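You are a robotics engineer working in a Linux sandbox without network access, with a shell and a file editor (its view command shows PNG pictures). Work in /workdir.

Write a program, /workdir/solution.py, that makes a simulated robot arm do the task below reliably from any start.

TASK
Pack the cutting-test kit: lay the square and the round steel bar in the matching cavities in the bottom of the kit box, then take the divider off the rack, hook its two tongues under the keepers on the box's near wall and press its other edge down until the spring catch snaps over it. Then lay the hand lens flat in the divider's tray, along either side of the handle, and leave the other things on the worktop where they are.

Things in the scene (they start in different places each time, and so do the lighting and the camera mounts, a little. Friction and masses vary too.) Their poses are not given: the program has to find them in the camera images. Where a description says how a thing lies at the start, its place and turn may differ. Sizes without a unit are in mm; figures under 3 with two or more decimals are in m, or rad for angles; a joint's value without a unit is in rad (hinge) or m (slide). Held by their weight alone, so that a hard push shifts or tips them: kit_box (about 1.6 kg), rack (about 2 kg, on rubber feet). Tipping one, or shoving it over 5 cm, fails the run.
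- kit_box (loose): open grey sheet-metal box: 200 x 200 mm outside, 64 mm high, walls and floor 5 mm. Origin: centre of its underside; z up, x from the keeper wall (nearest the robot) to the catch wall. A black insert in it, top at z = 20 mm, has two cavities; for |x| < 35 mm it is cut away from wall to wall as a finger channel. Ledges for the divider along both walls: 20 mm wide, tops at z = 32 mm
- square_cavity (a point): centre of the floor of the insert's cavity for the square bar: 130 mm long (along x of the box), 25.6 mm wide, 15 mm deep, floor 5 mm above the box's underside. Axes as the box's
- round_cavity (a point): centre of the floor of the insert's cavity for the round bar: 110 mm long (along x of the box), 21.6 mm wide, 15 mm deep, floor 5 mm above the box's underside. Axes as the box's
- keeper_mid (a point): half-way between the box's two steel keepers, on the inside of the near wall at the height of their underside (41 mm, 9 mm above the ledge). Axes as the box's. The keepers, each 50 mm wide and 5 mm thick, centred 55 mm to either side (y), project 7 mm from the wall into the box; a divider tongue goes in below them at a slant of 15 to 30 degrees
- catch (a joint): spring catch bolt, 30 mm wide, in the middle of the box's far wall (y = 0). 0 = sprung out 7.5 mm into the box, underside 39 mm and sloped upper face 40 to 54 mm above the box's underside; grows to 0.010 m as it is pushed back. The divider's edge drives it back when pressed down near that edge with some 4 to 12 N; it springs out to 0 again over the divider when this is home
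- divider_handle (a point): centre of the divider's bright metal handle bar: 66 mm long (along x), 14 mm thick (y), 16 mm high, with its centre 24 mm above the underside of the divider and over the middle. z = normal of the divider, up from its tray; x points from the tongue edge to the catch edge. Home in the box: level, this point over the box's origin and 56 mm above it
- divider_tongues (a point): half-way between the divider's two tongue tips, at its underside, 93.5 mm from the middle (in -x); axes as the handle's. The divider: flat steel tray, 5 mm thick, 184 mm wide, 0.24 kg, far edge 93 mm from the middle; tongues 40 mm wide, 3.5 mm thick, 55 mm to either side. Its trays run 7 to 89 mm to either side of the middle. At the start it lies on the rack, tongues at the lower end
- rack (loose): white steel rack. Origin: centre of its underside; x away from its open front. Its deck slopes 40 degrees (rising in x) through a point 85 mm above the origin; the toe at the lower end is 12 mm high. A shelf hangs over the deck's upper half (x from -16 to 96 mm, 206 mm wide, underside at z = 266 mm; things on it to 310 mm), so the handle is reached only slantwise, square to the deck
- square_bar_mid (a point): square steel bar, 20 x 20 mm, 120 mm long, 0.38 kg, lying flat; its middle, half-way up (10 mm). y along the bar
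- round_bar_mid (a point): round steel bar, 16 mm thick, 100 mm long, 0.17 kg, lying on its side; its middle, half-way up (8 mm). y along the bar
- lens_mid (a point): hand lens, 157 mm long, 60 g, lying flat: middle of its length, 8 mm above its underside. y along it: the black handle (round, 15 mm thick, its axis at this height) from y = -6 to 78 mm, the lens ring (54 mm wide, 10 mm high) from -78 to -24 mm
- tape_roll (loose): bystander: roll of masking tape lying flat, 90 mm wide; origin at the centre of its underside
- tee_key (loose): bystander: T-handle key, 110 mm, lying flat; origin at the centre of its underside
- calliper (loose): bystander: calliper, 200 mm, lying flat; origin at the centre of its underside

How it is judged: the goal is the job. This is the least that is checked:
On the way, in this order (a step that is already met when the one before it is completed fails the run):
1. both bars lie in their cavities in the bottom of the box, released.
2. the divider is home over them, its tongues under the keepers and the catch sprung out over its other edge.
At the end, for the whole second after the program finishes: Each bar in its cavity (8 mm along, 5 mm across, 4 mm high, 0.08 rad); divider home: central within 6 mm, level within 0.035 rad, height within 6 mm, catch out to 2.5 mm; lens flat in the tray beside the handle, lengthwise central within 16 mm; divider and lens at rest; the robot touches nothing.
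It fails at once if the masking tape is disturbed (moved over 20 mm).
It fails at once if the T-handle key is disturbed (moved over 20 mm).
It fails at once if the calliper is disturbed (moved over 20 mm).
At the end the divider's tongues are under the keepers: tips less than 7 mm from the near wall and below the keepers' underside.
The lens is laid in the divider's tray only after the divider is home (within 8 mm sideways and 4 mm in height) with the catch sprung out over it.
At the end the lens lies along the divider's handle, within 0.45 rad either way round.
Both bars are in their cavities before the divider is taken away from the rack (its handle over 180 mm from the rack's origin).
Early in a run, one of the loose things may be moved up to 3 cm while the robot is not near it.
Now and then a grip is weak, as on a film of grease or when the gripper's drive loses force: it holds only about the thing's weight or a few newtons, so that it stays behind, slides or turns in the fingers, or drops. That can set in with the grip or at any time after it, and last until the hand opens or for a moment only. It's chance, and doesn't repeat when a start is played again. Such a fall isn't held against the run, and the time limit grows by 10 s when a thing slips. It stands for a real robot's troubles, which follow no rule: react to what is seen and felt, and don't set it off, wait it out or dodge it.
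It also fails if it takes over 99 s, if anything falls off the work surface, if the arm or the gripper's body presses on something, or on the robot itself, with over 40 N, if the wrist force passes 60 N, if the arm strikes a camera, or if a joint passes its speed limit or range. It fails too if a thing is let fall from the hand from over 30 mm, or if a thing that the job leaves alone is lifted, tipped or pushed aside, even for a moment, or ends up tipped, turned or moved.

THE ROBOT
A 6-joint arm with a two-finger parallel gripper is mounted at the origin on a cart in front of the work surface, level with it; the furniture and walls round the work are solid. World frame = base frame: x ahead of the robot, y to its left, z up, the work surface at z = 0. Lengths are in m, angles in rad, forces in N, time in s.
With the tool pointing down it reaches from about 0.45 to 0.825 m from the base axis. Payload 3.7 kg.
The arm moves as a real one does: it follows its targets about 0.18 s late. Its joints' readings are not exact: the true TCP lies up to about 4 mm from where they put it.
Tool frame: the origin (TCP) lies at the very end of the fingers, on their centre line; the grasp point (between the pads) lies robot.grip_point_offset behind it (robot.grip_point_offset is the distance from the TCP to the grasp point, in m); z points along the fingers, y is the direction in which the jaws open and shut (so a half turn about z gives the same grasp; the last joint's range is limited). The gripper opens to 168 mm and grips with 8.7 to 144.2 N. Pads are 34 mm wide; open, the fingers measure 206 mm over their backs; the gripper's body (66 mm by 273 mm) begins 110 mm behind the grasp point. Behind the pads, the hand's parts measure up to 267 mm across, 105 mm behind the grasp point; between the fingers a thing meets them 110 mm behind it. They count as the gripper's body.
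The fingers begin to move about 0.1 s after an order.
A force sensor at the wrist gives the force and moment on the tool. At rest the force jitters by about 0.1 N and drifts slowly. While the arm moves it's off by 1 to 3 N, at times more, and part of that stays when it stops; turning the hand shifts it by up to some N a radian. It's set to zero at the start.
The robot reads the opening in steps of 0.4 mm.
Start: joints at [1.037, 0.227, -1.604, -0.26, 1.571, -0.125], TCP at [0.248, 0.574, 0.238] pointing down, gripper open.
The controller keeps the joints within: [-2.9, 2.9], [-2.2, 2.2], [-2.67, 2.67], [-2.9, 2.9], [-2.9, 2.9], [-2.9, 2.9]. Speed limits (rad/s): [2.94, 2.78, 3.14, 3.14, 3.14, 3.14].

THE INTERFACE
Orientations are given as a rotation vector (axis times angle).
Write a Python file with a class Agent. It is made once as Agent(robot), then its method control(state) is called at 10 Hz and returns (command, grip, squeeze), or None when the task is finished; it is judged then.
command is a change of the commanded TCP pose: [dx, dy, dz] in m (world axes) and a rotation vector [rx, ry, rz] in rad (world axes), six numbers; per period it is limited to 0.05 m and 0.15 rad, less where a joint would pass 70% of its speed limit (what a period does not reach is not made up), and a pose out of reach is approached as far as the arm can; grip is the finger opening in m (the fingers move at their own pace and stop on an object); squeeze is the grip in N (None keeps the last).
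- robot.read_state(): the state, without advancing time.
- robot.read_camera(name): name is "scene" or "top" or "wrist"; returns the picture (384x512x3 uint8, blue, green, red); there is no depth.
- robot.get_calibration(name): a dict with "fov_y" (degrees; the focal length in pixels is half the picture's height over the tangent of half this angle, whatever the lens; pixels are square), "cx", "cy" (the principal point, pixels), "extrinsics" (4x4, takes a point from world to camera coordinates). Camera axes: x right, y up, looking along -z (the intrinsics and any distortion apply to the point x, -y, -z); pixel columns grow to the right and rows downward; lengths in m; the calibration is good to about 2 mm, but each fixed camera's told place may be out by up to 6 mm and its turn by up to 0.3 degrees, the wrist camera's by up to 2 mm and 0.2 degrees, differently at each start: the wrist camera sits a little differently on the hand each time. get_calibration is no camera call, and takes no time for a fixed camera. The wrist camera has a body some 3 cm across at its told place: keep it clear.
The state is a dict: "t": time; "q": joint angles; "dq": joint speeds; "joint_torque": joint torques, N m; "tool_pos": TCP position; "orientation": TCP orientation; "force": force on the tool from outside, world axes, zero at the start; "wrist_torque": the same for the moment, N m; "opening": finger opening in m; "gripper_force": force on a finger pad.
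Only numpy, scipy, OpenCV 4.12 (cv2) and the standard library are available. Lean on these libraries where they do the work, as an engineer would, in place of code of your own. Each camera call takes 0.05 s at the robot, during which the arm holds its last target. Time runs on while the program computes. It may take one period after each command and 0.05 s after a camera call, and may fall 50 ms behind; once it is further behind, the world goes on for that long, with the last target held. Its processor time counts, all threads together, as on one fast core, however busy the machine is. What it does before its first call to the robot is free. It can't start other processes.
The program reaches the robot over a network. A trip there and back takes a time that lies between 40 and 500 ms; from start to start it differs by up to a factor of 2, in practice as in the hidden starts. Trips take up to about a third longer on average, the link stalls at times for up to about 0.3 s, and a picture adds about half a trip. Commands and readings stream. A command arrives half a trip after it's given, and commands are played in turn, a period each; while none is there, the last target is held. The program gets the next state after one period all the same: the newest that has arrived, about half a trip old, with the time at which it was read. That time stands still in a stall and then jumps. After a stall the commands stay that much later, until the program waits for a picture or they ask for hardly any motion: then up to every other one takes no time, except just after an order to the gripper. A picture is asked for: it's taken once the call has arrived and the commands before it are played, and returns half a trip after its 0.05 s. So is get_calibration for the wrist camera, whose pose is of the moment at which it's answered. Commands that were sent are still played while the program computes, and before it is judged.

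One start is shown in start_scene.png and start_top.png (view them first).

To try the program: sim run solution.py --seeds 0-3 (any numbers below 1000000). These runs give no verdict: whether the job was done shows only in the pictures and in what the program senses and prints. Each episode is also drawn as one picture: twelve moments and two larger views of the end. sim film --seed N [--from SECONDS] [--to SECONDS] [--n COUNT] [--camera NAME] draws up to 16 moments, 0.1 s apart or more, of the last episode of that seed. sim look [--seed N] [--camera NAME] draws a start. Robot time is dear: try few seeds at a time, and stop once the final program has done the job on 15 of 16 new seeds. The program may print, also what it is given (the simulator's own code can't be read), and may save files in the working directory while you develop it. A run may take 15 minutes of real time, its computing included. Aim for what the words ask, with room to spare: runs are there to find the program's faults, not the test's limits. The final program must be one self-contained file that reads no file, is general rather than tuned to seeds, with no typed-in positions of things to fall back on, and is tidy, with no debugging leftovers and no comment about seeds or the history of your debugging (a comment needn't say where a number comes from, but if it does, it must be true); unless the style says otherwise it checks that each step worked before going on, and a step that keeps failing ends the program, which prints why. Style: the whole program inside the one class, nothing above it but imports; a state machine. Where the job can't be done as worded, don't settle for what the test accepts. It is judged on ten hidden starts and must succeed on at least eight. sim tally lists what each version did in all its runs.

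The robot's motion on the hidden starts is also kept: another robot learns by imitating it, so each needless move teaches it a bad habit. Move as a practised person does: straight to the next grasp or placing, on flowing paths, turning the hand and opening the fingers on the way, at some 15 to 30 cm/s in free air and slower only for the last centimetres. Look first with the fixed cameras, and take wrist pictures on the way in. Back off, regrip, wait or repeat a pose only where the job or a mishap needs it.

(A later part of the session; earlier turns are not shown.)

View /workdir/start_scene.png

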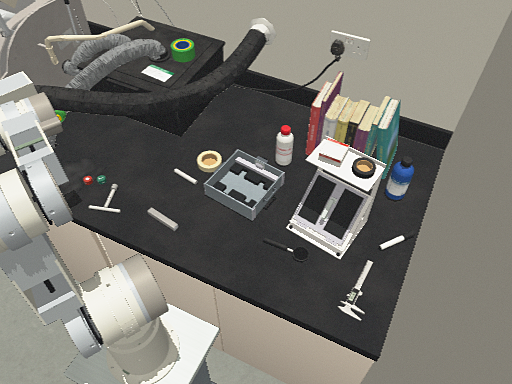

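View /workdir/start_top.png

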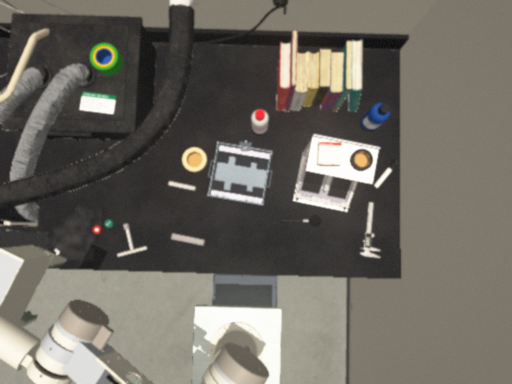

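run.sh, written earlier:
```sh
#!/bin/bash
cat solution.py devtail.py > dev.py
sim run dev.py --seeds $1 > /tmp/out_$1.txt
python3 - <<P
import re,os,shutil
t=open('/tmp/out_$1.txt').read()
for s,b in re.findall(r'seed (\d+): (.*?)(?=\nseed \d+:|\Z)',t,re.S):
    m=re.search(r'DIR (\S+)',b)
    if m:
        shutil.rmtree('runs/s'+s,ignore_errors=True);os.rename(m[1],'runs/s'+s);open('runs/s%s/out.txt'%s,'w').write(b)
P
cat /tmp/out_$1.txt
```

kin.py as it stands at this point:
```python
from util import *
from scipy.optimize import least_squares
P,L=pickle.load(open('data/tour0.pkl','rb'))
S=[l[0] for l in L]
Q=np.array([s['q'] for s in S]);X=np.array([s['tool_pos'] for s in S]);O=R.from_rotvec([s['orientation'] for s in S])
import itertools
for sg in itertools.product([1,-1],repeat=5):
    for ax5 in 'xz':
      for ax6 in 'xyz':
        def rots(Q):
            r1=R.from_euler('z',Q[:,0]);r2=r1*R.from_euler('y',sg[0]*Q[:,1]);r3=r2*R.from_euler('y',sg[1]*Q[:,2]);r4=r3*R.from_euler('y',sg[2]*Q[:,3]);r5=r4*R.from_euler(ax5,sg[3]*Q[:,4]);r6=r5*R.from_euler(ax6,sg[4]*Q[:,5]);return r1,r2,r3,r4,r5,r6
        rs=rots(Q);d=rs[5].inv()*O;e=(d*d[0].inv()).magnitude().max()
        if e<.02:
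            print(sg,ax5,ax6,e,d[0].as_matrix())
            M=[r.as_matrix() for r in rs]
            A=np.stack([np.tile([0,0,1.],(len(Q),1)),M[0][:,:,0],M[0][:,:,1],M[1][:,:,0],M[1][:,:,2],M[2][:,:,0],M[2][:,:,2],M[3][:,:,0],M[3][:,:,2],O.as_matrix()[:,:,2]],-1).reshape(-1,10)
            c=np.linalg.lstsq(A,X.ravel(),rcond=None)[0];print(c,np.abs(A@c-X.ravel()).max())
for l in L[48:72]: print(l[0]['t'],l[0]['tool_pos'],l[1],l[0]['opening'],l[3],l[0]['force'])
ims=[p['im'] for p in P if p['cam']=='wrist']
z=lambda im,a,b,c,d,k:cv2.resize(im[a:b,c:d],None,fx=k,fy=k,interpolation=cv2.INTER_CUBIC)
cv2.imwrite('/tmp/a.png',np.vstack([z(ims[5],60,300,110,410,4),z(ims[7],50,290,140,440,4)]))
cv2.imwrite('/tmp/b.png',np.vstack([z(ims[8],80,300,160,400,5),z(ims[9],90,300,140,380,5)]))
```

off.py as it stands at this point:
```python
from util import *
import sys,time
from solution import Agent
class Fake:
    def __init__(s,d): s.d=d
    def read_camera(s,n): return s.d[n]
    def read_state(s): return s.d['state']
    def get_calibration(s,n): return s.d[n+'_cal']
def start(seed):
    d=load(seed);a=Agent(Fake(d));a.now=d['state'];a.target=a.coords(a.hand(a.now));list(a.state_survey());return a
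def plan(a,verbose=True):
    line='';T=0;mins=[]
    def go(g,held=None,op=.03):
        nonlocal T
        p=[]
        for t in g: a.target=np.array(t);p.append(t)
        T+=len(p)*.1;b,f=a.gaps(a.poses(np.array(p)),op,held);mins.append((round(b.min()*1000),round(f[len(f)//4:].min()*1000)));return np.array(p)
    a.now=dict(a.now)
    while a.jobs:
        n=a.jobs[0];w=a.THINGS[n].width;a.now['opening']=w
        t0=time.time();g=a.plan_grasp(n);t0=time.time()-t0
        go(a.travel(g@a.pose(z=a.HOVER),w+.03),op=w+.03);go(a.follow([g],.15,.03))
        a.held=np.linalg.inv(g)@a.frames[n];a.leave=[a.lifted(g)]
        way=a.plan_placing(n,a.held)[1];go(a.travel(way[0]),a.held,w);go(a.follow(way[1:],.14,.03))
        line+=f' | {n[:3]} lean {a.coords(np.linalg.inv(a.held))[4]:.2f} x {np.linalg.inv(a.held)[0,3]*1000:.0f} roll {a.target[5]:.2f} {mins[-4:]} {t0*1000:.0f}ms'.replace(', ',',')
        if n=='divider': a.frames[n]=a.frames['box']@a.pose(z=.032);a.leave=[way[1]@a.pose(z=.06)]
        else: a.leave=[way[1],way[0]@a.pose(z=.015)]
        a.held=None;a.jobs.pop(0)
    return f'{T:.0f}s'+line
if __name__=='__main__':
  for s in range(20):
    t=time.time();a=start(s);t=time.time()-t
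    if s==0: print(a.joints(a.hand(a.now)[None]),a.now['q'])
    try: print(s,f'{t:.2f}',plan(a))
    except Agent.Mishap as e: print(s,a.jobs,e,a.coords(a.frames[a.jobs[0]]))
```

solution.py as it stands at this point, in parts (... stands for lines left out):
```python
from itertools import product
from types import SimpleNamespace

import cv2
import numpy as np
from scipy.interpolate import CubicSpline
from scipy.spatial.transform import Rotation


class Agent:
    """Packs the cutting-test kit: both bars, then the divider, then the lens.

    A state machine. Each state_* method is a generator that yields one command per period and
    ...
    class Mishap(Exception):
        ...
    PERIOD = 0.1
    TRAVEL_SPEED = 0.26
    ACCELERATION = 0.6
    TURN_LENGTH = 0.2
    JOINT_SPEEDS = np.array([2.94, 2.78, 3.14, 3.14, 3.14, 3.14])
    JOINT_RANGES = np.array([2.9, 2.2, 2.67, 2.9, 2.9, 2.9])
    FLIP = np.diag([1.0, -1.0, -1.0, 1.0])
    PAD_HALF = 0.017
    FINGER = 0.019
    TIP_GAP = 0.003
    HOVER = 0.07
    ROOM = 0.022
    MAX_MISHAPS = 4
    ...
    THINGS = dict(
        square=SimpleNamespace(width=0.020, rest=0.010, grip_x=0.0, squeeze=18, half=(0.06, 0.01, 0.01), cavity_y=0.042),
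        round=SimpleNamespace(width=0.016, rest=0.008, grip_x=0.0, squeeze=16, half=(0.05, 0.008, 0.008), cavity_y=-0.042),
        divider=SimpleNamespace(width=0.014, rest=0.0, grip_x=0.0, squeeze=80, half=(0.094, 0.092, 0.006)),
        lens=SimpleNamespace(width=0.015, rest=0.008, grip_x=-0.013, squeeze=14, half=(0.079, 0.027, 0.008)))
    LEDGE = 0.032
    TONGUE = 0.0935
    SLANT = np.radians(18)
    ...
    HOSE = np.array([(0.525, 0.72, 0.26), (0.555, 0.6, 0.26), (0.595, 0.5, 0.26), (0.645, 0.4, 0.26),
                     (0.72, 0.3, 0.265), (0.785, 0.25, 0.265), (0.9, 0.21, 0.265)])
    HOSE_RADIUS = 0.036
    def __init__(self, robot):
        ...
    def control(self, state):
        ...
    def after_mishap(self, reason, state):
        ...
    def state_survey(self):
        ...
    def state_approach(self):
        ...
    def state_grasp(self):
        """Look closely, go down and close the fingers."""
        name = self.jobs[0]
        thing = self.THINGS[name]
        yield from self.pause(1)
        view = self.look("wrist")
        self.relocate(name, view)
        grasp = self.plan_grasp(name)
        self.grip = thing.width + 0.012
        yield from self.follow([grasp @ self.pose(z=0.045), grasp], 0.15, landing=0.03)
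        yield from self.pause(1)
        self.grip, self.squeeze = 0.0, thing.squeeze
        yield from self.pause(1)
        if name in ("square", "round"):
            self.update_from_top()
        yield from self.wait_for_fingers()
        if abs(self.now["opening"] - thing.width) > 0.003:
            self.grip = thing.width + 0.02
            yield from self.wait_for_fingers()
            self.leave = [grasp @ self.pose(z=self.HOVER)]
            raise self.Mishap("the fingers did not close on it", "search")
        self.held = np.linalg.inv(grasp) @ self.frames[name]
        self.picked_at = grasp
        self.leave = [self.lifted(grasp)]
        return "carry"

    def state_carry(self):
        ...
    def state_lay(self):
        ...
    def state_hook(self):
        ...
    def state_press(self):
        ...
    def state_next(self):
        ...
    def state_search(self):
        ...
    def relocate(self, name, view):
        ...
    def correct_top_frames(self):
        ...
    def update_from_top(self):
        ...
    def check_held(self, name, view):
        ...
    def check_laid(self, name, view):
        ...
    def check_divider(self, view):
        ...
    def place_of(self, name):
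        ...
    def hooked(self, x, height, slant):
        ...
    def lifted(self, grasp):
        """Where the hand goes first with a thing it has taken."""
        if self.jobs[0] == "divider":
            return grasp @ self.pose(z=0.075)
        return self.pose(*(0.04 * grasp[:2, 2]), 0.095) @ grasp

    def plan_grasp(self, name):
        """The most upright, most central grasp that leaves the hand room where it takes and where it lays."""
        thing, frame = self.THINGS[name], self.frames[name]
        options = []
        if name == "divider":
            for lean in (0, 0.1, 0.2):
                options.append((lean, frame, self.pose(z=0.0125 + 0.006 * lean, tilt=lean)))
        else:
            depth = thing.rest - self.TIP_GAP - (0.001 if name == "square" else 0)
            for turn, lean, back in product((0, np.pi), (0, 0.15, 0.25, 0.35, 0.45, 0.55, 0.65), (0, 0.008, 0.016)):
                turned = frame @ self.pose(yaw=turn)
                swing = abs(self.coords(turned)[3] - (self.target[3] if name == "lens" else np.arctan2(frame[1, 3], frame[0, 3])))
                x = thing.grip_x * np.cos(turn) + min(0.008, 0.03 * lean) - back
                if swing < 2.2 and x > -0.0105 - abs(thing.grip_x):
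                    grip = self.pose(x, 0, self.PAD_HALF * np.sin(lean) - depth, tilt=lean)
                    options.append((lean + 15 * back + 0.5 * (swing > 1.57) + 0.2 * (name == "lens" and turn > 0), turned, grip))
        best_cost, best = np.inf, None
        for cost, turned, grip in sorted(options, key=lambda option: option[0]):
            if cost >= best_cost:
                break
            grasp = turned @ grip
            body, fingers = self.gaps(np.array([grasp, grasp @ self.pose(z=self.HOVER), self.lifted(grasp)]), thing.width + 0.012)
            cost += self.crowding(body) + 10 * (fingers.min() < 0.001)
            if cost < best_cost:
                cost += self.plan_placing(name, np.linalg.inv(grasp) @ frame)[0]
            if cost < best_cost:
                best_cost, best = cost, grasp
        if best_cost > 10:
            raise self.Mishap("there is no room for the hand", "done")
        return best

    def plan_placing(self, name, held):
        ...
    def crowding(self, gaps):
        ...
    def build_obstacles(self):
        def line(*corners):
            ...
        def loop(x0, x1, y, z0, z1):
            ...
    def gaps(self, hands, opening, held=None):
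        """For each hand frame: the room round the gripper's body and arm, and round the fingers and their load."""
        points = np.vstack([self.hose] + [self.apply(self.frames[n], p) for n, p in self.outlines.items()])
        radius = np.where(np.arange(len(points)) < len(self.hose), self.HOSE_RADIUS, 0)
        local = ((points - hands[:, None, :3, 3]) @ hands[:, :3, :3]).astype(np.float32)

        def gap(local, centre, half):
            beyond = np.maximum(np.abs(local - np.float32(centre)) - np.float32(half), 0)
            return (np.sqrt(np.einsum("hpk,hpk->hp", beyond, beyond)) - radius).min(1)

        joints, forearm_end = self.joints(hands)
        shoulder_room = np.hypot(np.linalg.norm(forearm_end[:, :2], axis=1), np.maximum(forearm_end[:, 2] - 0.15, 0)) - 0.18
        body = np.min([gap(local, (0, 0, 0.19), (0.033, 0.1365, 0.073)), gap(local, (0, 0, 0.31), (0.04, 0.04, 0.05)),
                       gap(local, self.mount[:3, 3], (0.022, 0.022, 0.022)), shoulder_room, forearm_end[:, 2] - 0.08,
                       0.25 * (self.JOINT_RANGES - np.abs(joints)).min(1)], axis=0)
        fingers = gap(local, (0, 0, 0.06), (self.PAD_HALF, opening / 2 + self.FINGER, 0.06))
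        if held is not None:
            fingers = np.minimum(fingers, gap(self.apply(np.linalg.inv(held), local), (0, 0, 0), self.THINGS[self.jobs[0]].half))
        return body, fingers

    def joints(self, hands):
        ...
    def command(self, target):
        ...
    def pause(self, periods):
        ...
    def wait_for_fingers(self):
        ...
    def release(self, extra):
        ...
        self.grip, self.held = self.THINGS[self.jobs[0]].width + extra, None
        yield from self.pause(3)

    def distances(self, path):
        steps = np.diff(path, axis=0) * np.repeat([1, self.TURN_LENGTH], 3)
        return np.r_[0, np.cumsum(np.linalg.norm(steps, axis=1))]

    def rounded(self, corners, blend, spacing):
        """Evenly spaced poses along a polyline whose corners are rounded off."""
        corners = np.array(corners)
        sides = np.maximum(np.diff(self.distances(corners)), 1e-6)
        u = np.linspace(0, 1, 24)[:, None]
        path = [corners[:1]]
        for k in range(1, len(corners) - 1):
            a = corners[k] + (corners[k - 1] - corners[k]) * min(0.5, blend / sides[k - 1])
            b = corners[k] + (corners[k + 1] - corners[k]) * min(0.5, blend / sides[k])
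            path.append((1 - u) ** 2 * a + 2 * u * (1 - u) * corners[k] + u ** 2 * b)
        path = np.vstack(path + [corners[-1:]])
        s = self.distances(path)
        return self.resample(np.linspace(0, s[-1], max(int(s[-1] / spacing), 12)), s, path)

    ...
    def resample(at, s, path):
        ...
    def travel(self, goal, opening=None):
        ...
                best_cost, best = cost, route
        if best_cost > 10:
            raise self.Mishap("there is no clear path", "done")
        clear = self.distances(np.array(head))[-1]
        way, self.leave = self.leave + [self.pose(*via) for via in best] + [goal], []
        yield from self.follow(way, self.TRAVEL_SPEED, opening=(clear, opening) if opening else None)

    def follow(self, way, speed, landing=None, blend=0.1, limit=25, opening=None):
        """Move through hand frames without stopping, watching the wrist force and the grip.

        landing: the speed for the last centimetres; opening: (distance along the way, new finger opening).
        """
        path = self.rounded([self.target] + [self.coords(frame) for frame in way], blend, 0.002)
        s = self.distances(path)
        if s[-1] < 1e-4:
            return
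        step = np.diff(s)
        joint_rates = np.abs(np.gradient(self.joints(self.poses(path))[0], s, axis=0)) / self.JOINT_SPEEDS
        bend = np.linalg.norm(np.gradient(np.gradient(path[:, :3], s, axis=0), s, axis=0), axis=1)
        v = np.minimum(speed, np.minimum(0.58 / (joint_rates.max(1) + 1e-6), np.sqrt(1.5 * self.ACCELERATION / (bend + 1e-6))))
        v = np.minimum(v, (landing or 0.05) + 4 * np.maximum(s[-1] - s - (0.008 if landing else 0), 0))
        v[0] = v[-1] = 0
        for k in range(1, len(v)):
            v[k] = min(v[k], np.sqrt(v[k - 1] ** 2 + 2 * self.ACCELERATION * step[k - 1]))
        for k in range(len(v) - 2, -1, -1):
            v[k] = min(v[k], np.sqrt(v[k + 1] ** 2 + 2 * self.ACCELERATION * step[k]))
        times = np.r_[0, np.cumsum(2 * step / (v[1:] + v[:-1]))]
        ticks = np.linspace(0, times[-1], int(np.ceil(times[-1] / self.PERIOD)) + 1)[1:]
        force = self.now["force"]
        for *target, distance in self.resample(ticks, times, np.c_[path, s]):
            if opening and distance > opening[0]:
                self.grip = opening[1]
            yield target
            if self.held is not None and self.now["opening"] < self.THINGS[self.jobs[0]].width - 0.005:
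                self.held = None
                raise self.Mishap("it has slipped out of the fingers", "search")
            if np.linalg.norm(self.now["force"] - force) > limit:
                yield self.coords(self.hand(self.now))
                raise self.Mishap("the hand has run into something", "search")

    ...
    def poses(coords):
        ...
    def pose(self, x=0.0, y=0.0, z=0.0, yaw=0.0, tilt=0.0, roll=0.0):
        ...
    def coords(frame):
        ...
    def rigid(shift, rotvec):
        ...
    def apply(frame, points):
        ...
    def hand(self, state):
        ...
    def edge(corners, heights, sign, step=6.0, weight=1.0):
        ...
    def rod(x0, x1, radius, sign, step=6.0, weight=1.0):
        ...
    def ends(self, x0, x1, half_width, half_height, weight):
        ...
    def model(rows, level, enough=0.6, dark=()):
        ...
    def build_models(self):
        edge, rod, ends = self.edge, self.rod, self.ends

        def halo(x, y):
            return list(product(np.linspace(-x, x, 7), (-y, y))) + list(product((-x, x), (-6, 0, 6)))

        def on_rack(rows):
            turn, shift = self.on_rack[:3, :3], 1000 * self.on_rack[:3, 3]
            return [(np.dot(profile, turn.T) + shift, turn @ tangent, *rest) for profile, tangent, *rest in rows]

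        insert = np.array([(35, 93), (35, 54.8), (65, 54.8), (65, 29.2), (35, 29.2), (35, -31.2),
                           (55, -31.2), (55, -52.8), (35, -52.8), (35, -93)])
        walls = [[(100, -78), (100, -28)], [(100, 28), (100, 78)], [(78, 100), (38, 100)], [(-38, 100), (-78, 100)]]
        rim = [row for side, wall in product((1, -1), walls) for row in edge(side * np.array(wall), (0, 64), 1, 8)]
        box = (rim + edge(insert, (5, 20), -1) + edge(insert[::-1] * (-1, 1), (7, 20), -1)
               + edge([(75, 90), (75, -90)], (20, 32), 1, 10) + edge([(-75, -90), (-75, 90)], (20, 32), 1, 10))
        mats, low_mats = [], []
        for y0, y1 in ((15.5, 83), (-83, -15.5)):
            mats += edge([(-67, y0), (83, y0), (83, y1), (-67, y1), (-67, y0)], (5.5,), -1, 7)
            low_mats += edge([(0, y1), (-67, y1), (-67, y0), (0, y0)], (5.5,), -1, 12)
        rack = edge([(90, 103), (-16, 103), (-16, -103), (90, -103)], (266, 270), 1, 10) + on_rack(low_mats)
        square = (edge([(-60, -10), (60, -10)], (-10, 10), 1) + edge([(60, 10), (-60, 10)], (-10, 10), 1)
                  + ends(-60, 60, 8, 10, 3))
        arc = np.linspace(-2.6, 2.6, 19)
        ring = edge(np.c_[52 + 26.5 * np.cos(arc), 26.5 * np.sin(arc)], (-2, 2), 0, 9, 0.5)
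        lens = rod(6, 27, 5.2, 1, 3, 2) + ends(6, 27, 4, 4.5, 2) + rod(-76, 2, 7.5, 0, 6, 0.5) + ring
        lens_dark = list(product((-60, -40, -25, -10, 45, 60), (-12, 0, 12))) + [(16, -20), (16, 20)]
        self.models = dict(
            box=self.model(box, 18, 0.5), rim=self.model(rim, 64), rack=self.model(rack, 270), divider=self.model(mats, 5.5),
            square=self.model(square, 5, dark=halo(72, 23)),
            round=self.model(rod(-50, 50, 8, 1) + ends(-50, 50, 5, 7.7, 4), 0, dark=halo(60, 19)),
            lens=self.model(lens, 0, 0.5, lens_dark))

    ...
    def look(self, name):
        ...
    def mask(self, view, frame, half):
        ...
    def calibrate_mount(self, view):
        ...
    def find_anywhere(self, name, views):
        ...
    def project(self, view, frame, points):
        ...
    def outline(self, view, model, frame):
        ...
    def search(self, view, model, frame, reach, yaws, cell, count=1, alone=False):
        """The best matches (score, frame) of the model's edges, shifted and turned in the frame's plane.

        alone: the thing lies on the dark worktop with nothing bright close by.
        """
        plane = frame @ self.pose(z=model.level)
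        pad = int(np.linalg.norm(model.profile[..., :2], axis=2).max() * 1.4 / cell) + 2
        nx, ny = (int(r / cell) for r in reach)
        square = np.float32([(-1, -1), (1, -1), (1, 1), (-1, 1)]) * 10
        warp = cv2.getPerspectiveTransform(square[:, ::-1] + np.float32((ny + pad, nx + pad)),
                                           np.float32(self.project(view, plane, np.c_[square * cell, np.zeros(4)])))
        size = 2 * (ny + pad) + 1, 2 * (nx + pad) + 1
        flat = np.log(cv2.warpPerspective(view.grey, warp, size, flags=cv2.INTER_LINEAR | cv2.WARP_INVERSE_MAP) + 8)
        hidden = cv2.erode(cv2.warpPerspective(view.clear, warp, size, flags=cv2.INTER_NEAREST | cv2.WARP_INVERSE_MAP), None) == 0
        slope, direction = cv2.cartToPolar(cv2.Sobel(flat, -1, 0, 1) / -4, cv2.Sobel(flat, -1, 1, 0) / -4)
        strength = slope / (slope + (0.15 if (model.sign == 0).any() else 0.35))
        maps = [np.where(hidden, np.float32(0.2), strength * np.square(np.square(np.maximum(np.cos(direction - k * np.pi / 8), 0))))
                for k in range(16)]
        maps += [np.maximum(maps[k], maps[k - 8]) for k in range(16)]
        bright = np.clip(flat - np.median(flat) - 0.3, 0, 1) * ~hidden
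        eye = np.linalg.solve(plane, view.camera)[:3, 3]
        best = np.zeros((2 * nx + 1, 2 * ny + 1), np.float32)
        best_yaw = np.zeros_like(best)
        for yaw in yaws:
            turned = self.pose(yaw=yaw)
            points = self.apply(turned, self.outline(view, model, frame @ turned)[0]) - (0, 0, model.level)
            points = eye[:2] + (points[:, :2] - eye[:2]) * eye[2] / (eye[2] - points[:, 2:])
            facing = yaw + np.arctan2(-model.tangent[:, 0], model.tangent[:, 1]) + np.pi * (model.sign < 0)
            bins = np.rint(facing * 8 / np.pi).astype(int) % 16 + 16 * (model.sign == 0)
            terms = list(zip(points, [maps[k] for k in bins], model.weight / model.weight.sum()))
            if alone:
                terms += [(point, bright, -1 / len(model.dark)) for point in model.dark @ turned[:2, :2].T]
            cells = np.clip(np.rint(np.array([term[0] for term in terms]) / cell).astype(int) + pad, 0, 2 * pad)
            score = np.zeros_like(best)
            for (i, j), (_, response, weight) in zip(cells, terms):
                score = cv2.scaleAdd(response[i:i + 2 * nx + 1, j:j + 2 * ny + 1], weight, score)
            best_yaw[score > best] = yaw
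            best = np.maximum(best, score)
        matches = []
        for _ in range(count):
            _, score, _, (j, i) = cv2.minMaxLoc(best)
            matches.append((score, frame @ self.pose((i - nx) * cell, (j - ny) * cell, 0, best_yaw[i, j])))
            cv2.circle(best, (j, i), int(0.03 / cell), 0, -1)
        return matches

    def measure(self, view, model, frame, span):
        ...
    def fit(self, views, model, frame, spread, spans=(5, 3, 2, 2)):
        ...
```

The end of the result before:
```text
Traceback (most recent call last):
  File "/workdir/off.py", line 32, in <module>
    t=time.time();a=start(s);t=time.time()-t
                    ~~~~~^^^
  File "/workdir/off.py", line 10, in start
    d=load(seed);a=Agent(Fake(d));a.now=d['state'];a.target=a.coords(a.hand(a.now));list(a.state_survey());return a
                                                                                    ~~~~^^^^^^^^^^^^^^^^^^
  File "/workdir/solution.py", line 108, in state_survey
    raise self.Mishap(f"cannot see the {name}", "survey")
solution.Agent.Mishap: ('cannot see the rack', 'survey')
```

```bash
cd /workdir; cat > t6.py <<'E'
from off import *
d=load(0);a=Agent(Fake(d));a.now=d['state'];a.cameras={n:d[n+'_cal'] for n in('top','scene','wrist')}
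os=[]
for seed in (0,2):
  d=load(seed);a.robot.d=d;a.cameras={n:d[n+'_cal'] for n in('top','scene','wrist')}
  V=[a.look('top'),a.look('scene')];m=a.models['rack']
  c=a.search(V[0],m,a.pose(.56),(.26,.5),np.arange(-.9,.91,.075),.004,2);print([(s,a.coords(f)) for s,f in c])
  row=[]
  for w in V:
    q,f=a.fit([w],m,c[0][1],(.01,.01,0,0,0,.1),(4,2,2));print(q,a.coords(f));row.append(draw(a,w,m,f,k=6)[700:1500,1550:2450])
  os.append(np.hstack(row))
cv2.imwrite('/tmp/a.png',np.vstack(os))
E
python3 t6.py
```

View /tmp/a.png

```text
[(0.3185949921607971, array([ 0.624, -0.272,  0.   , -0.225,  0.   ,  0.   ])), (0.28967228531837463, array([ 0.604, -0.348,  0.   , -0.225,  0.   ,  0.   ]))]
0.34177215189873417 [ 0.6277 -0.2763  0.     -0.2629  0.      0.    ]
0.3670886075949367 [ 0.6257 -0.2701  0.     -0.263   0.      0.    ]
[(0.3458774983882904, array([ 0.64 , -0.252,  0.   , -0.375,  0.   ,  0.   ])), (0.3230069577693939, array([ 0.648, -0.224,  0.   , -0.375,  0.   ,  0.   ]))]
0.8227848101265823 [ 0.6412 -0.2538  0.     -0.356   0.      0.    ]
0.9746835443037974 [ 0.636  -0.2466  0.     -0.3606  0.      0.    ]
```

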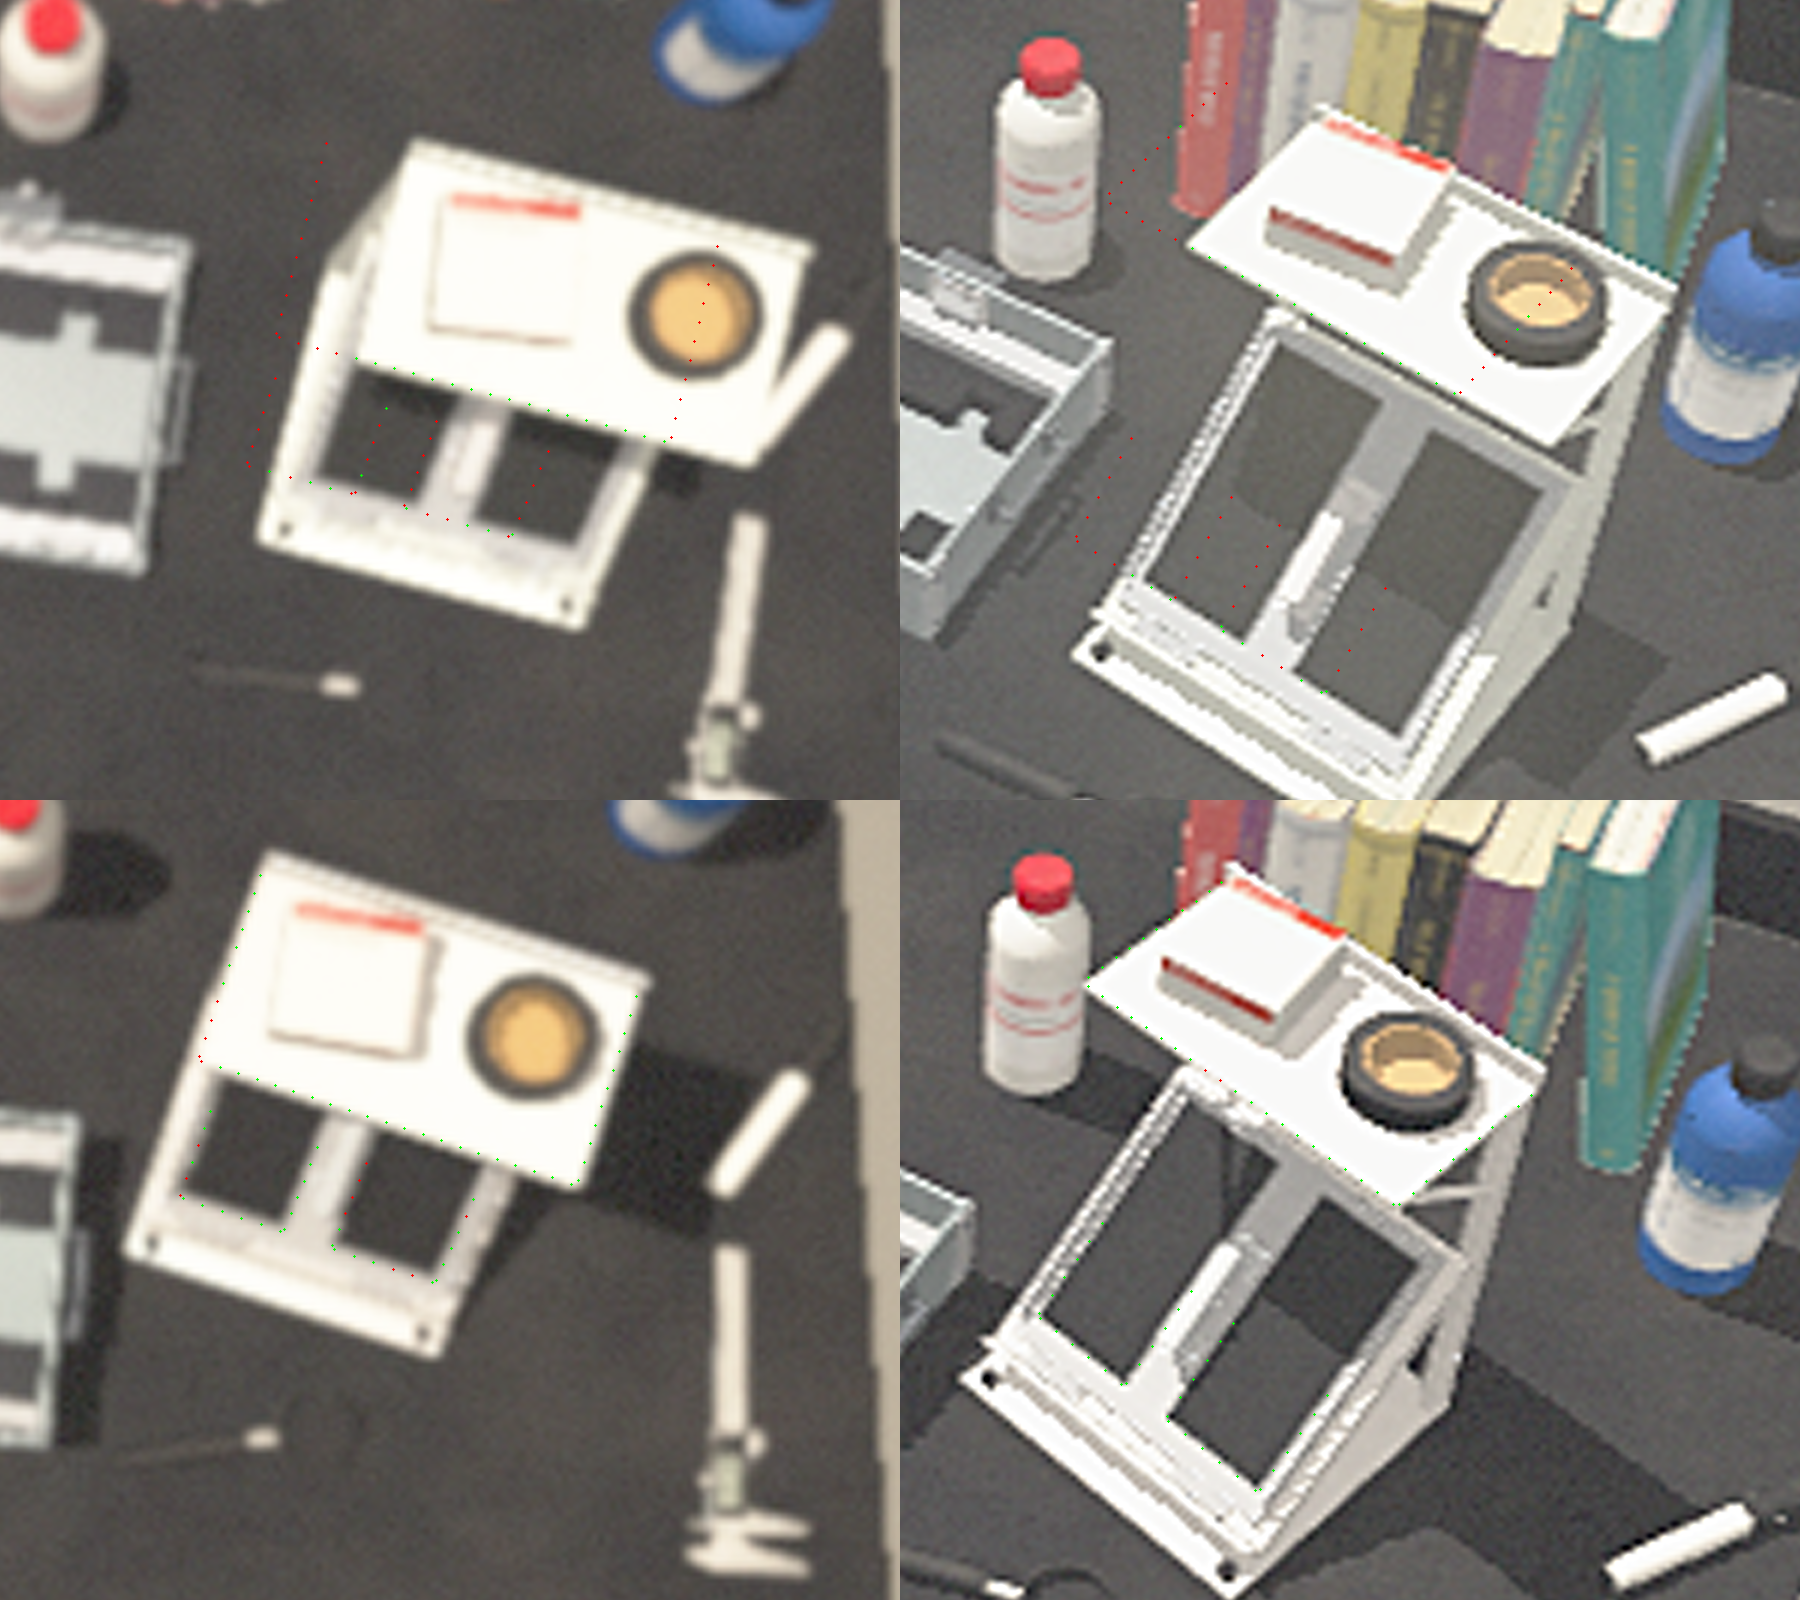

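```bash
cd /workdir; python3 - <<'E'
s=open('solution.py').read()
s=s.replace('''rack = edge([(90, 103), (-16, 103), (-16, -103), (90, -103)], (266, 270), 1, 10) + on_rack(low_mats)''','''rack = (edge([(90, 103), (-16, 103), (-16, -103), (90, -103)], (266, 270), 1, 10)
                + edge([(97, -103), (97, 103)], (270, 286), 1, 14) + on_rack(low_mats))''')
s=s.replace('''            terms = list(zip(points, [maps[k] for k in bins], model.weight / model.weight.sum()))''','''            terms = list(zip(points[level], [maps[k] for k in bins[level]], model.weight[level] / model.weight[level].sum()))''')
s=s.replace('''        eye = np.linalg.solve(plane''','''        level = np.abs(model.profile[:, 4, 2] - model.level) < 0.06
        eye = np.linalg.solve(plane''')
open('solution.py','w').write(s)
E
python3 off.py
```

```text
(array([[ 1.0369,  0.2272, -1.6043, -0.2596,  1.5708, -0.1251]]), array([[0.1314, 0.3755, 0.5516]])) [ 1.0369  0.2272 -1.6042 -0.2595  1.5708 -0.1251]
0 0.33 28s | rou lean 0.00 x -0 roll -0.10 [(83,194),(74,211),(33,28),(24,23)] 5ms | squ lean 0.15 x 5 roll 0.00 [(24,26),(39,127),(37,26),(60,21)] 4ms | div lean -0.00 x 0 roll -0.00 [(33,29),(37,69),(33,12),(44,59)] 1ms | len lean 0.00 x -13 roll 0.00 [(22,31),(27,56),(24,34),(92,15)] 3ms
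1 0.30 27s | squ lean 0.00 x 0 roll 0.00 [(87,146),(88,147),(63,26),(63,21)] 3ms | rou lean 0.00 x 0 roll -0.24 [(63,24),(76,91),(49,30),(28,24)] 12ms | div lean -0.00 x 0 roll 0.00 [(21,56),(37,69),(34,11),(21,59)] 1ms | len lean 0.00 x -13 roll 0.00 [(17,39),(56,99),(49,32),(69,15)] 3ms
2 0.30 27s | rou lean 0.00 x 0 roll 0.00 [(64,80),(54,87),(54,27),(62,21)] 3ms | squ lean 0.45 x 8 roll 0.00 [(45,25),(45,79),(34,26),(44,21)] 8ms | div lean -0.00 x -0 roll 0.00 [(47,30),(37,69),(39,12),(75,59)] 1ms | len lean 0.00 x -13 roll 0.00 [(48,29),(54,77),(54,26),(94,15)] 3ms
3 0.34 27s | squ lean 0.00 x 0 roll 0.00 [(54,153),(54,154),(54,26),(63,21)] 4ms | rou lean 0.45 x 8 roll -0.00 [(53,28),(53,132),(41,27),(43,21)] 9ms | div lean 0.00 x 0 roll 0.00 [(46,17),(37,69),(39,11),(47,59)] 1ms | len lean 0.00 x -13 roll 0.00 [(40,23),(55,59),(55,32),(94,15)] 3ms
4 0.30 28s | squ lean 0.00 x 0 roll 0.00 [(93,144),(84,152),(54,26),(54,21)] 3ms | rou lean 0.45 x 8 roll -0.00 [(44,25),(44,127),(34,27),(43,21)] 7ms | div lean -0.00 x 0 roll -0.00 [(46,25),(39,69),(41,11),(92,59)] 1ms | len lean 0.00 x -13 roll 0.00 [(36,23),(24,116),(24,32),(53,15)] 3ms
5 0.32 28s | rou lean 0.00 x 0 roll 0.00 [(99,196),(90,214),(46,26),(46,21)] 3ms | squ lean 0.00 x 0 roll 0.00 [(30,21),(30,86),(30,26),(63,21)] 3ms | div lean -0.00 x 0 roll -0.00 [(60,47),(39,69),(41,11),(88,59)] 1ms | len lean 0.00 x -13 roll 0.00 [(41,28),(29,83),(29,32),(75,15)] 4ms
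6 0.30 27s | rou lean 0.15 x 4 roll -0.00 [(51,208),(46,210),(25,26),(26,21)] 7ms | squ lean 0.55 x 8 roll 0.00 [(25,29),(44,121),(32,26),(38,21)] 10ms | div lean -0.00 x 0 roll -0.00 [(41,28),(36,69),(38,12),(20,59)] 1ms | len lean 0.00 x -13 roll 0.00 [(20,22),(50,41),(44,30),(67,15)] 3ms
7 0.32 28s | squ lean 0.00 x -0 roll 0.00 [(70,111),(70,111),(70,26),(63,21)] 3ms | rou lean 0.45 x 8 roll -0.00 [(43,29),(39,55),(35,28),(43,21)] 8ms | div lean -0.00 x -0 roll -0.00 [(46,25),(37,69),(39,12),(89,59)] 1ms | len lean 0.00 x -13 roll 0.00 [(65,22),(54,109),(54,32),(93,15)] 3ms
8 0.30 29s | squ lean 0.00 x -0 roll 0.00 [(98,27),(57,28),(60,27),(63,21)] 3ms | rou lean 0.15 x 4 roll 0.00 [(26,23),(26,87),(23,28),(59,21)] 5ms | div lean -0.00 x 0 roll -0.00 [(32,26),(37,69),(39,11),(97,59)] 1ms | len lean 0.00 x -13 roll 0.00 [(35,25),(50,79),(41,33),(77,15)] 8ms
9 ['lens'] ('there is no clear path', 'done') [ 0.4527 -0.1617  0.008  -1.3445  0.      0.    ]
10 0.31 29s | squ lean 0.00 x 0 roll 0.00 [(79,180),(69,184),(29,26),(29,21)] 3ms | rou lean 0.55 x 8 roll -0.00 [(29,27),(43,59),(34,28),(37,21)] 11ms | div lean 0.00 x 0 roll -0.00 [(40,24),(38,69),(40,11),(67,59)] 1ms | len lean 0.00 x -13 roll 0.00 [(48,26),(54,117),(29,33),(29,15)] 3ms
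11 0.31 28s | squ lean 0.00 x 0 roll 0.00 [(38,138),(38,159),(38,26),(63,21)] 4ms | rou lean 0.00 x 0 roll 0.00 [(32,25),(32,99),(23,27),(23,21)] 3ms | div lean 0.00 x -0 roll 0.00 [(20,29),(37,69),(39,11),(65,59)] 1ms | len lean 0.00 x -13 roll 0.00 [(29,23),(44,68),(44,32),(94,15)] 4ms
12 ['square', 'divider', 'lens'] ('there is no room for the hand', 'done') [0.5826 0.3308 0.01   1.6702 0.     0.    ]
13 0.33 27s | rou lean 0.00 x 0 roll 0.00 [(68,120),(58,124),(58,26),(62,21)] 4ms | squ lean 0.00 x 0 roll 0.00 [(33,20),(33,87),(33,26),(63,21)] 3ms | div lean 0.00 x 0 roll -0.00 [(66,30),(37,69),(39,12),(80,59)] 1ms | len lean 0.00 x -13 roll 0.00 [(53,29),(59,78),(61,27),(94,15)] 3ms
14 0.29 28s | squ lean 0.00 x 0 roll 0.00 [(59,116),(59,117),(59,26),(63,21)] 3ms | rou lean 0.15 x 5 roll -0.17 [(26,25),(26,97),(23,29),(30,24)] 14ms | div lean -0.00 x 0 roll -0.00 [(1,46),(34,69),(4,6),(36,59)] 1ms | len lean 0.00 x -13 roll 0.00 [(17,41),(40,71),(23,34),(73,15)] 3ms
15 ['round', 'divider', 'lens'] ('there is no room for the hand', 'done') [0.5998 0.2715 0.008  2.0892 0.     0.    ]
16 0.32 28s | rou lean 0.00 x -0 roll -0.10 [(49,166),(38,174),(36,28),(27,23)] 5ms | squ lean 0.45 x 8 roll -0.00 [(27,21),(41,98),(32,26),(44,21)] 8ms | div lean 0.00 x 0 roll 0.00 [(48,30),(36,69),(32,12),(47,59)] 1ms | len lean 0.00 x -13 roll 0.00 [(29,22),(55,121),(49,32),(89,15)] 9ms
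17 0.33 27s | squ lean 0.00 x -0 roll 0.00 [(53,188),(42,198),(42,26),(63,21)] 3ms | rou lean 0.00 x -8 roll -0.10 [(24,29),(24,132),(24,28),(24,23)] 6ms | div lean 0.00 x 0 roll -0.00 [(9,49),(37,69),(19,10),(47,59)] 1ms | len lean 0.00 x -13 roll 0.00 [(18,36),(37,61),(21,32),(94,15)] 3ms
18 0.30 27s | squ lean 0.00 x -0 roll 0.00 [(72,155),(72,162),(72,26),(63,21)] 3ms | rou lean 0.00 x 0 roll 0.00 [(47,25),(47,82),(47,27),(62,21)] 3ms | div lean 0.00 x 0 roll 0.00 [(63,27),(36,69),(38,12),(76,59)] 1ms | len lean 0.00 x -13 roll 0.00 [(36,21),(24,39),(24,30),(94,15)] 3ms
19 ['round', 'divider', 'lens'] ('there is no room for the hand', 'done') [0.5877 0.2644 0.008  1.992  0.     0.    ]
```

```bash
cd /workdir; python3 - <<'E'
s=open('solution.py').read()
a=s.index("    def rounded(");b=s.index("    def follow(")
s=s[:a]+'''    def rounded(self, corners, blend):
        """Poses along a polyline whose corners are rounded off."""
        corners = np.array(corners)
        sides = np.maximum(np.diff(self.distances(corners)), 1e-6)
        u = np.linspace(0, 1, 24)[:, None]
        path = [corners[:1]]
        for k in range(1, len(corners) - 1):
            a = corners[k] + (corners[k - 1] - corners[k]) * min(0.5, blend / sides[k - 1])
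            b = corners[k] + (corners[k + 1] - corners[k]) * min(0.5, blend / sides[k])
            path.append((1 - u) ** 2 * a + 2 * u * (1 - u) * corners[k] + u ** 2 * b)
        return np.vstack(path + [corners[-1:]])

    @staticmethod
    def resample(at, s, path):
        return np.column_stack([np.interp(at, s, column) for column in path.T])

    def travel(self, goal, opening=None):
        """Leave the last place and go to the goal, bending the straight path just enough to keep clear."""
        head = [self.target] + [self.coords(frame) for frame in self.leave]
        start, end = head[-1], self.coords(goal)
        straight = np.linspace(start, end, 4)[1:3]
        leaving = self.distances(np.array(head))[-1]
        width = opening or self.now["opening"]

        def room(path):
            body, fingers = self.gaps(self.poses(path), width, self.held)
            return np.array([body, np.minimum(fingers, path[:, 2] - 0.04)])

        def vias(bend):
            return straight + np.c_[bend.reshape(2, 5) / (1, 1, 1, self.TURN_LENGTH, self.TURN_LENGTH), [0, 0]]

        def room_along(bend):
            path = self.rounded([*head, *vias(bend), end], 0.1)
            s = self.distances(path)
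            return room(self.resample(leaving + (s[-1] - leaving) * share, s, path))

        share = np.linspace(0.02, 0.98, 22)
        first, last = np.minimum(room(np.array([start, end])), self.ROOM).T
        length = self.distances(np.array([start, end]))[-1]
        wanted = np.minimum(self.ROOM, np.minimum(first[:, None] + 0.15 * length * share, last[:, None] + 0.15 * length * (1 - share)))
        bend = np.zeros(10)
        if (wanted - room_along(bend)).max() > 0.003:
            bend = least_squares(lambda b: np.r_[b - 0.01, 12 * np.maximum(wanted - room_along(b - 0.01), 0).ravel()] if False else
                                 np.r_[b - 1, 12 * np.maximum(wanted - room_along(b - 1), 0).ravel()],
                                 bend + 1, diff_step=0.001, x_scale=0.01, ftol=0.03, max_nfev=12).x - 1
            if (np.minimum(wanted - 0.003, 0.003) > room_along(bend)).any():
                raise self.Mishap("there is no clear path", "done")
        way, self.leave = self.leave + list(self.poses(vias(bend))) + [goal], []
        yield from self.follow(way, self.TRAVEL_SPEED, opening=(leaving, opening) if opening else None)

'''+s[b:]
s=s.replace('''lambda b: np.r_[b - 0.01, 12 * np.maximum(wanted - room_along(b - 0.01), 0).ravel()] if False else
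                                 np.r_[b - 1, 12 * np.maximum(wanted - room_along(b - 1), 0).ravel()],
                                 bend + 1, diff_step=0.001, x_scale=0.01, ftol=0.03, max_nfev=12).x - 1''','''lambda b: np.r_[b, 12 * np.maximum(wanted - room_along(b), 0).ravel()],
                                 bend, x_scale=0.04, ftol=0.03, max_nfev=12).x''')
s=s.replace('''        path = self.rounded([self.target] + [self.coords(frame) for frame in way], blend, 0.002)
        s = self.distances(path)
        if s[-1] < 1e-4:
            return
''','''        path = self.rounded([self.target] + [self.coords(frame) for frame in way], blend)
        along = self.distances(path)
        if along[-1] < 1e-4:
            return
        s = np.linspace(0, along[-1], int(along[-1] / 0.002) + 8)
        path = self.resample(s, along, path)
''')
s=s.replace("from scipy.spatial","from scipy.optimize import least_squares\nfrom scipy.spatial")
s=s.replace('''        local = ((points - hands[:, None, :3, 3]) @ hands[:, :3, :3]).astype(np.float32)

        def gap(local, centre, half):
            beyond = np.maximum(np.abs(local - np.float32(centre)) - np.float32(half), 0)
            return (np.sqrt(np.einsum("hpk,hpk->hp", beyond, beyond)) - radius).min(1)
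''','''        local = hands[:, :3, :3].transpose(0, 2, 1) @ (points.T - hands[:, :3, 3:])

        def gap(local, centre, half):
            beyond = np.abs(local - np.reshape(centre, (3, 1))) - np.reshape(half, (3, 1))
            return (np.sqrt(np.square(np.maximum(beyond, 0)).sum(1)) + np.minimum(beyond.max(1), 0) - radius).min(1)
''')
s=s.replace('''            fingers = np.minimum(fingers, gap(self.apply(np.linalg.inv(held), local), (0, 0, 0), self.THINGS[self.jobs[0]].half))''','''            load = gap(held[:3, :3].T @ (local - held[:3, 3:]), (0, 0, 0), self.THINGS[self.jobs[0]].half)
            fingers = np.minimum(fingers, load)''')
s=s.replace("return self.pose(*(0.04 * grasp[:2, 2]), 0.095) @ grasp","return self.pose(*(0.035 * grasp[:2, 2]), 0.045) @ grasp")
open('solution.py','w').write(s)
s=open('off.py').read()
s=s.replace("        p=[]\n","        p=[];t1=time.time()\n").replace("round(f[len(f)//4:].min()*1000))","round(f[len(f)//4:].min()*1000),round((time.time()-t1)*100))").replace("{mins[-4:]} {t0*1000:.0f}ms","{mins[-4]}{mins[-2]}")
open('off.py','w').write(s)
E
python3 off.py
cat > t7.py <<'E'
from off import *
for s in range(20):
    a=start(s);w=a.look('top');out=[]
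    for n in('square','round'):
        X,Y=np.meshgrid(np.arange(-.024,.025,.002),np.arange(-.1,.1,.001),indexing='ij')
        g=cv2.remap(w.grey,np.float32(a.project(w,a.frames[n],np.stack([X,Y,X*0],-1))),None,1).max(0);y=Y[0]
        k=(g>120)&(abs(y)>.017);out.append(round(abs(y[k]).min()*1000) if k.any() else 99)
    print(s,out,end='; ')
E
python3 t7.py
```

```text
(array([[ 1.0369,  0.2272, -1.6043, -0.2596,  1.5708, -0.1251]]), array([[0.1314, 0.3755, 0.5516]])) [ 1.0369  0.2272 -1.6042 -0.2595  1.5708 -0.1251]
0 0.29 28s | rou lean 0.00 x -0 roll -0.10 (83,194,0)(33,22,9) | squ lean 0.15 x 5 roll 0.00 (24,26,0)(38,22,6) | div lean -0.00 x 0 roll -0.00 (33,32,0)(30,12,7) | len lean 0.00 x -13 roll 0.00 (21,22,7)(23,22,8)
1 0.26 26s | squ lean 0.00 x 0 roll 0.00 (87,146,0)(63,22,7) | rou lean 0.00 x 0 roll -0.24 (63,24,0)(49,22,9) | div lean -0.00 x 0 roll 0.00 (23,55,4)(32,12,7) | len lean 0.00 x -13 roll 0.00 (16,22,4)(53,22,7)
2 0.24 27s | rou lean 0.00 x 0 roll 0.00 (64,80,0)(54,22,7) | squ lean 0.35 x 8 roll 0.00 (25,22,5)(24,22,7) | div lean -0.00 x -0 roll 0.00 (53,35,0)(39,12,7) | len lean 0.00 x -13 roll 0.00 (48,19,0)(48,15,10)
3 0.25 27s | squ lean 0.00 x 0 roll 0.00 (54,153,0)(54,22,7) | rou lean 0.35 x 8 roll -0.00 (33,29,0)(31,22,6) | div lean 0.00 x 0 roll 0.00 (44,20,0)(39,12,9) | len lean 0.00 x -13 roll 0.00 (40,22,6)(55,21,7)
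4 0.26 27s | squ lean 0.00 x 0 roll 0.00 (93,144,0)(54,22,7) | rou lean 0.35 x 8 roll -0.00 (26,26,0)(25,22,9) | div lean -0.00 x 0 roll -0.00 (41,30,0)(41,12,8) | len lean 0.00 x -13 roll 0.00 (36,22,0)(24,22,6)
5 0.26 27s | rou lean 0.00 x 0 roll 0.00 (99,196,0)(46,22,7) | squ lean 0.00 x 0 roll 0.00 (30,21,0)(29,22,7) | div lean -0.00 x 0 roll -0.00 (60,50,0)(41,12,10) | len lean 0.00 x -13 roll 0.00 (41,23,7)(29,22,6)
6 0.26 27s | rou lean 0.15 x 4 roll -0.00 (51,208,0)(25,22,8) | squ lean 0.45 x 8 roll 0.00 (22,22,4)(24,22,6) | div lean -0.00 x 0 roll -0.00 (45,33,0)(38,12,9) | len lean 0.00 x -13 roll 0.00 (20,22,7)(48,19,6)
7 0.24 27s | squ lean 0.00 x -0 roll 0.00 (70,111,0)(70,22,10) | rou lean 0.35 x 8 roll 0.00 (28,20,0)(27,21,10) | div lean -0.00 x -0 roll -0.00 (52,29,0)(39,12,6) | len lean 0.00 x -13 roll 0.00 (65,22,0)(54,22,9)
8 0.26 28s | squ lean 0.00 x -0 roll 0.00 (98,27,0)(60,17,6) | rou lean 0.15 x 4 roll 0.00 (26,23,0)(25,22,11) | div lean -0.00 x 0 roll -0.00 (33,29,0)(39,12,6) | len lean 0.00 x -13 roll 0.00 (35,25,0)(41,22,6)
9 ['divider', 'lens'] ('there is no clear path', 'done') [ 0.651  -0.2748  0.0824 -0.0716  0.6981  0.    ]
10 0.27 29s | squ lean 0.00 x 0 roll 0.00 (79,180,0)(29,22,8) | rou lean 0.45 x 8 roll 0.00 (29,22,5)(28,21,6) | div lean 0.00 x 0 roll -0.00 (46,28,0)(35,12,9) | len lean 0.00 x -13 roll 0.00 (48,26,0)(29,22,6)
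11 0.27 28s | squ lean 0.00 x 0 roll 0.00 (38,138,0)(38,22,8) | rou lean 0.00 x 0 roll 0.00 (32,25,0)(23,22,9) | div lean 0.00 x -0 roll 0.00 (20,31,8)(39,12,8) | len lean 0.00 x -13 roll 0.00 (29,23,0)(44,22,5)
12 0.28 28s | rou lean 0.00 x 0 roll 0.00 (91,63,0)(69,22,7) | squ lean 0.65 x -8 roll -0.00 (31,23,6)(27,22,7) | div lean -0.00 x 0 roll 0.00 (31,44,0)(39,12,6) | len lean 0.00 x -13 roll 0.00 (60,21,0)(60,18,9)
13 0.29 27s | rou lean 0.00 x 0 roll 0.00 (68,120,0)(58,22,7) | squ lean 0.00 x 0 roll 0.00 (33,20,0)(33,22,8) | div lean 0.00 x 0 roll -0.00 (66,33,0)(39,12,7) | len lean 0.00 x -13 roll 0.00 (52,20,0)(61,17,7)
14 0.29 27s | squ lean 0.00 x 0 roll 0.00 (59,116,0)(56,22,7) | rou lean 0.15 x 5 roll -0.17 (26,25,0)(26,22,9) | div lean -0.00 x 0 roll -0.00 (21,51,8)(21,12,7) | len lean 0.00 x -13 roll 0.00 (21,23,9)(22,22,8)
15 ['round', 'divider', 'lens'] ('there is no room for the hand', 'done') [0.5998 0.2715 0.008  2.0892 0.     0.    ]
16 0.26 28s | rou lean 0.00 x -0 roll -0.10 (49,166,0)(36,22,6) | squ lean 0.35 x 8 roll -0.00 (24,23,0)(23,22,5) | div lean 0.00 x 0 roll 0.00 (45,31,1)(31,12,7) | len lean 0.00 x -13 roll 0.00 (29,22,0)(49,22,5)
17 0.29 27s | squ lean 0.00 x -0 roll 0.00 (53,188,0)(42,22,8) | rou lean 0.00 x -8 roll -0.10 (24,29,0)(24,22,7) | div lean 0.00 x 0 roll -0.00 (22,47,9)(23,12,8) | len lean 0.00 x -13 roll 0.00 (21,22,9)(23,22,8)
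18 0.30 26s | squ lean 0.00 x -0 roll 0.00 (72,155,0)(72,22,8) | rou lean 0.00 x 0 roll 0.00 (47,25,0)(47,21,10) | div lean 0.00 x 0 roll 0.00 (63,31,0)(38,12,7) | len lean 0.00 x -13 roll 0.00 (36,21,8)(24,17,8)
19 0.30 28s | squ lean 0.00 x 0 roll 0.00 (72,127,0)(69,22,9) | rou lean 0.65 x -8 roll -0.00 (27,22,5)(23,21,9) | div lean -0.00 x 0 roll -0.00 (28,28,0)(24,12,9) | len lean 0.00 x -13 roll 0.00 (23,24,6)(22,21,8)
0 [99, 99]; 1 [48, 42]; 2 [99, 99]; 3 [80, 94]; 4 [99, 95]; 5 [99, 40]; 6 [99, 89]; 7 [85, 95]; 8 [69, 39]; 9 [99, 98]; 10 [99, 99]; 11 [43, 39]; 12 [99, 99]; 13 [99, 99]; 14 [85, 35]; 15 [99, 99]; 16 [99, 99]; 17 [95, 99]; 18 [50, 99]; 19 [99, 99];
```

```bash
cd /workdir; sed -i 's/thing.width + 0.012/thing.width + 0.01/g' solution.py; ./run.sh 0
```

```text
seed 0: ran (8.2 s, 0.28 s of it while the program computed)
  peaks (forces smoothed over 0.04 s; joint_speed as a share of its limit): {'wrist_N': 2.2, 'joint_speed': 0.25}
  printed:
    DIR runs/218761393_1844
       fit 2 [] 0.83 [-0.0008 -0.0001 -0.0002  0.0001  0.0001  0.0003] d [-0.0008 -0.0001 -0.0002  0.0001  0.0001  0.0003]
    0.0 approach ['round'] [ 0.2494  0.5711  0.2368  1.1661 -0.0011  0.0001] cpu 0.31
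    2.9 grasp ['round'] [0.4048 0.2643 0.073  1.7368 0.     0.    ] cpu 0.00
       fit 3 ['round'] 1.00 [0.3981 0.2579 0.0064 1.7515 0.     0.    ] d [-0.0002  0.0001 -0.0016  0.0147  0.      0.    ]
       fit 4 ['box'] 0.98 [ 0.6524 -0.018   0.     -0.1493  0.      0.    ] d [-0.0006 -0.0017  0.     -0.0004  0.      0.    ]
       fit 4 ['rack'] 0.79 [ 0.6164 -0.3145  0.     -0.2666  0.      0.    ] d [-0.      0.0042  0.     -0.0457  0.      0.    ]
    4.9 carry ['round'] [0.3981 0.2579 0.0043 1.7515 0.     0.    ] cpu 0.08
    5.4 s: round: it has slipped out of the fingers
    5.4 search ['round'] [0.4093 0.2435 0.0477 1.6652 0.0005 0.    ] cpu 0.00
    6.9 s: giving up on the round: lost
    6.4 done ['round'] [0.4093 0.2435 0.0477 1.6652 0.0005 0.    ] cpu 0.02
seed 0 drawn, picture: /workdir/pics/film_26_0.png
1 run
```

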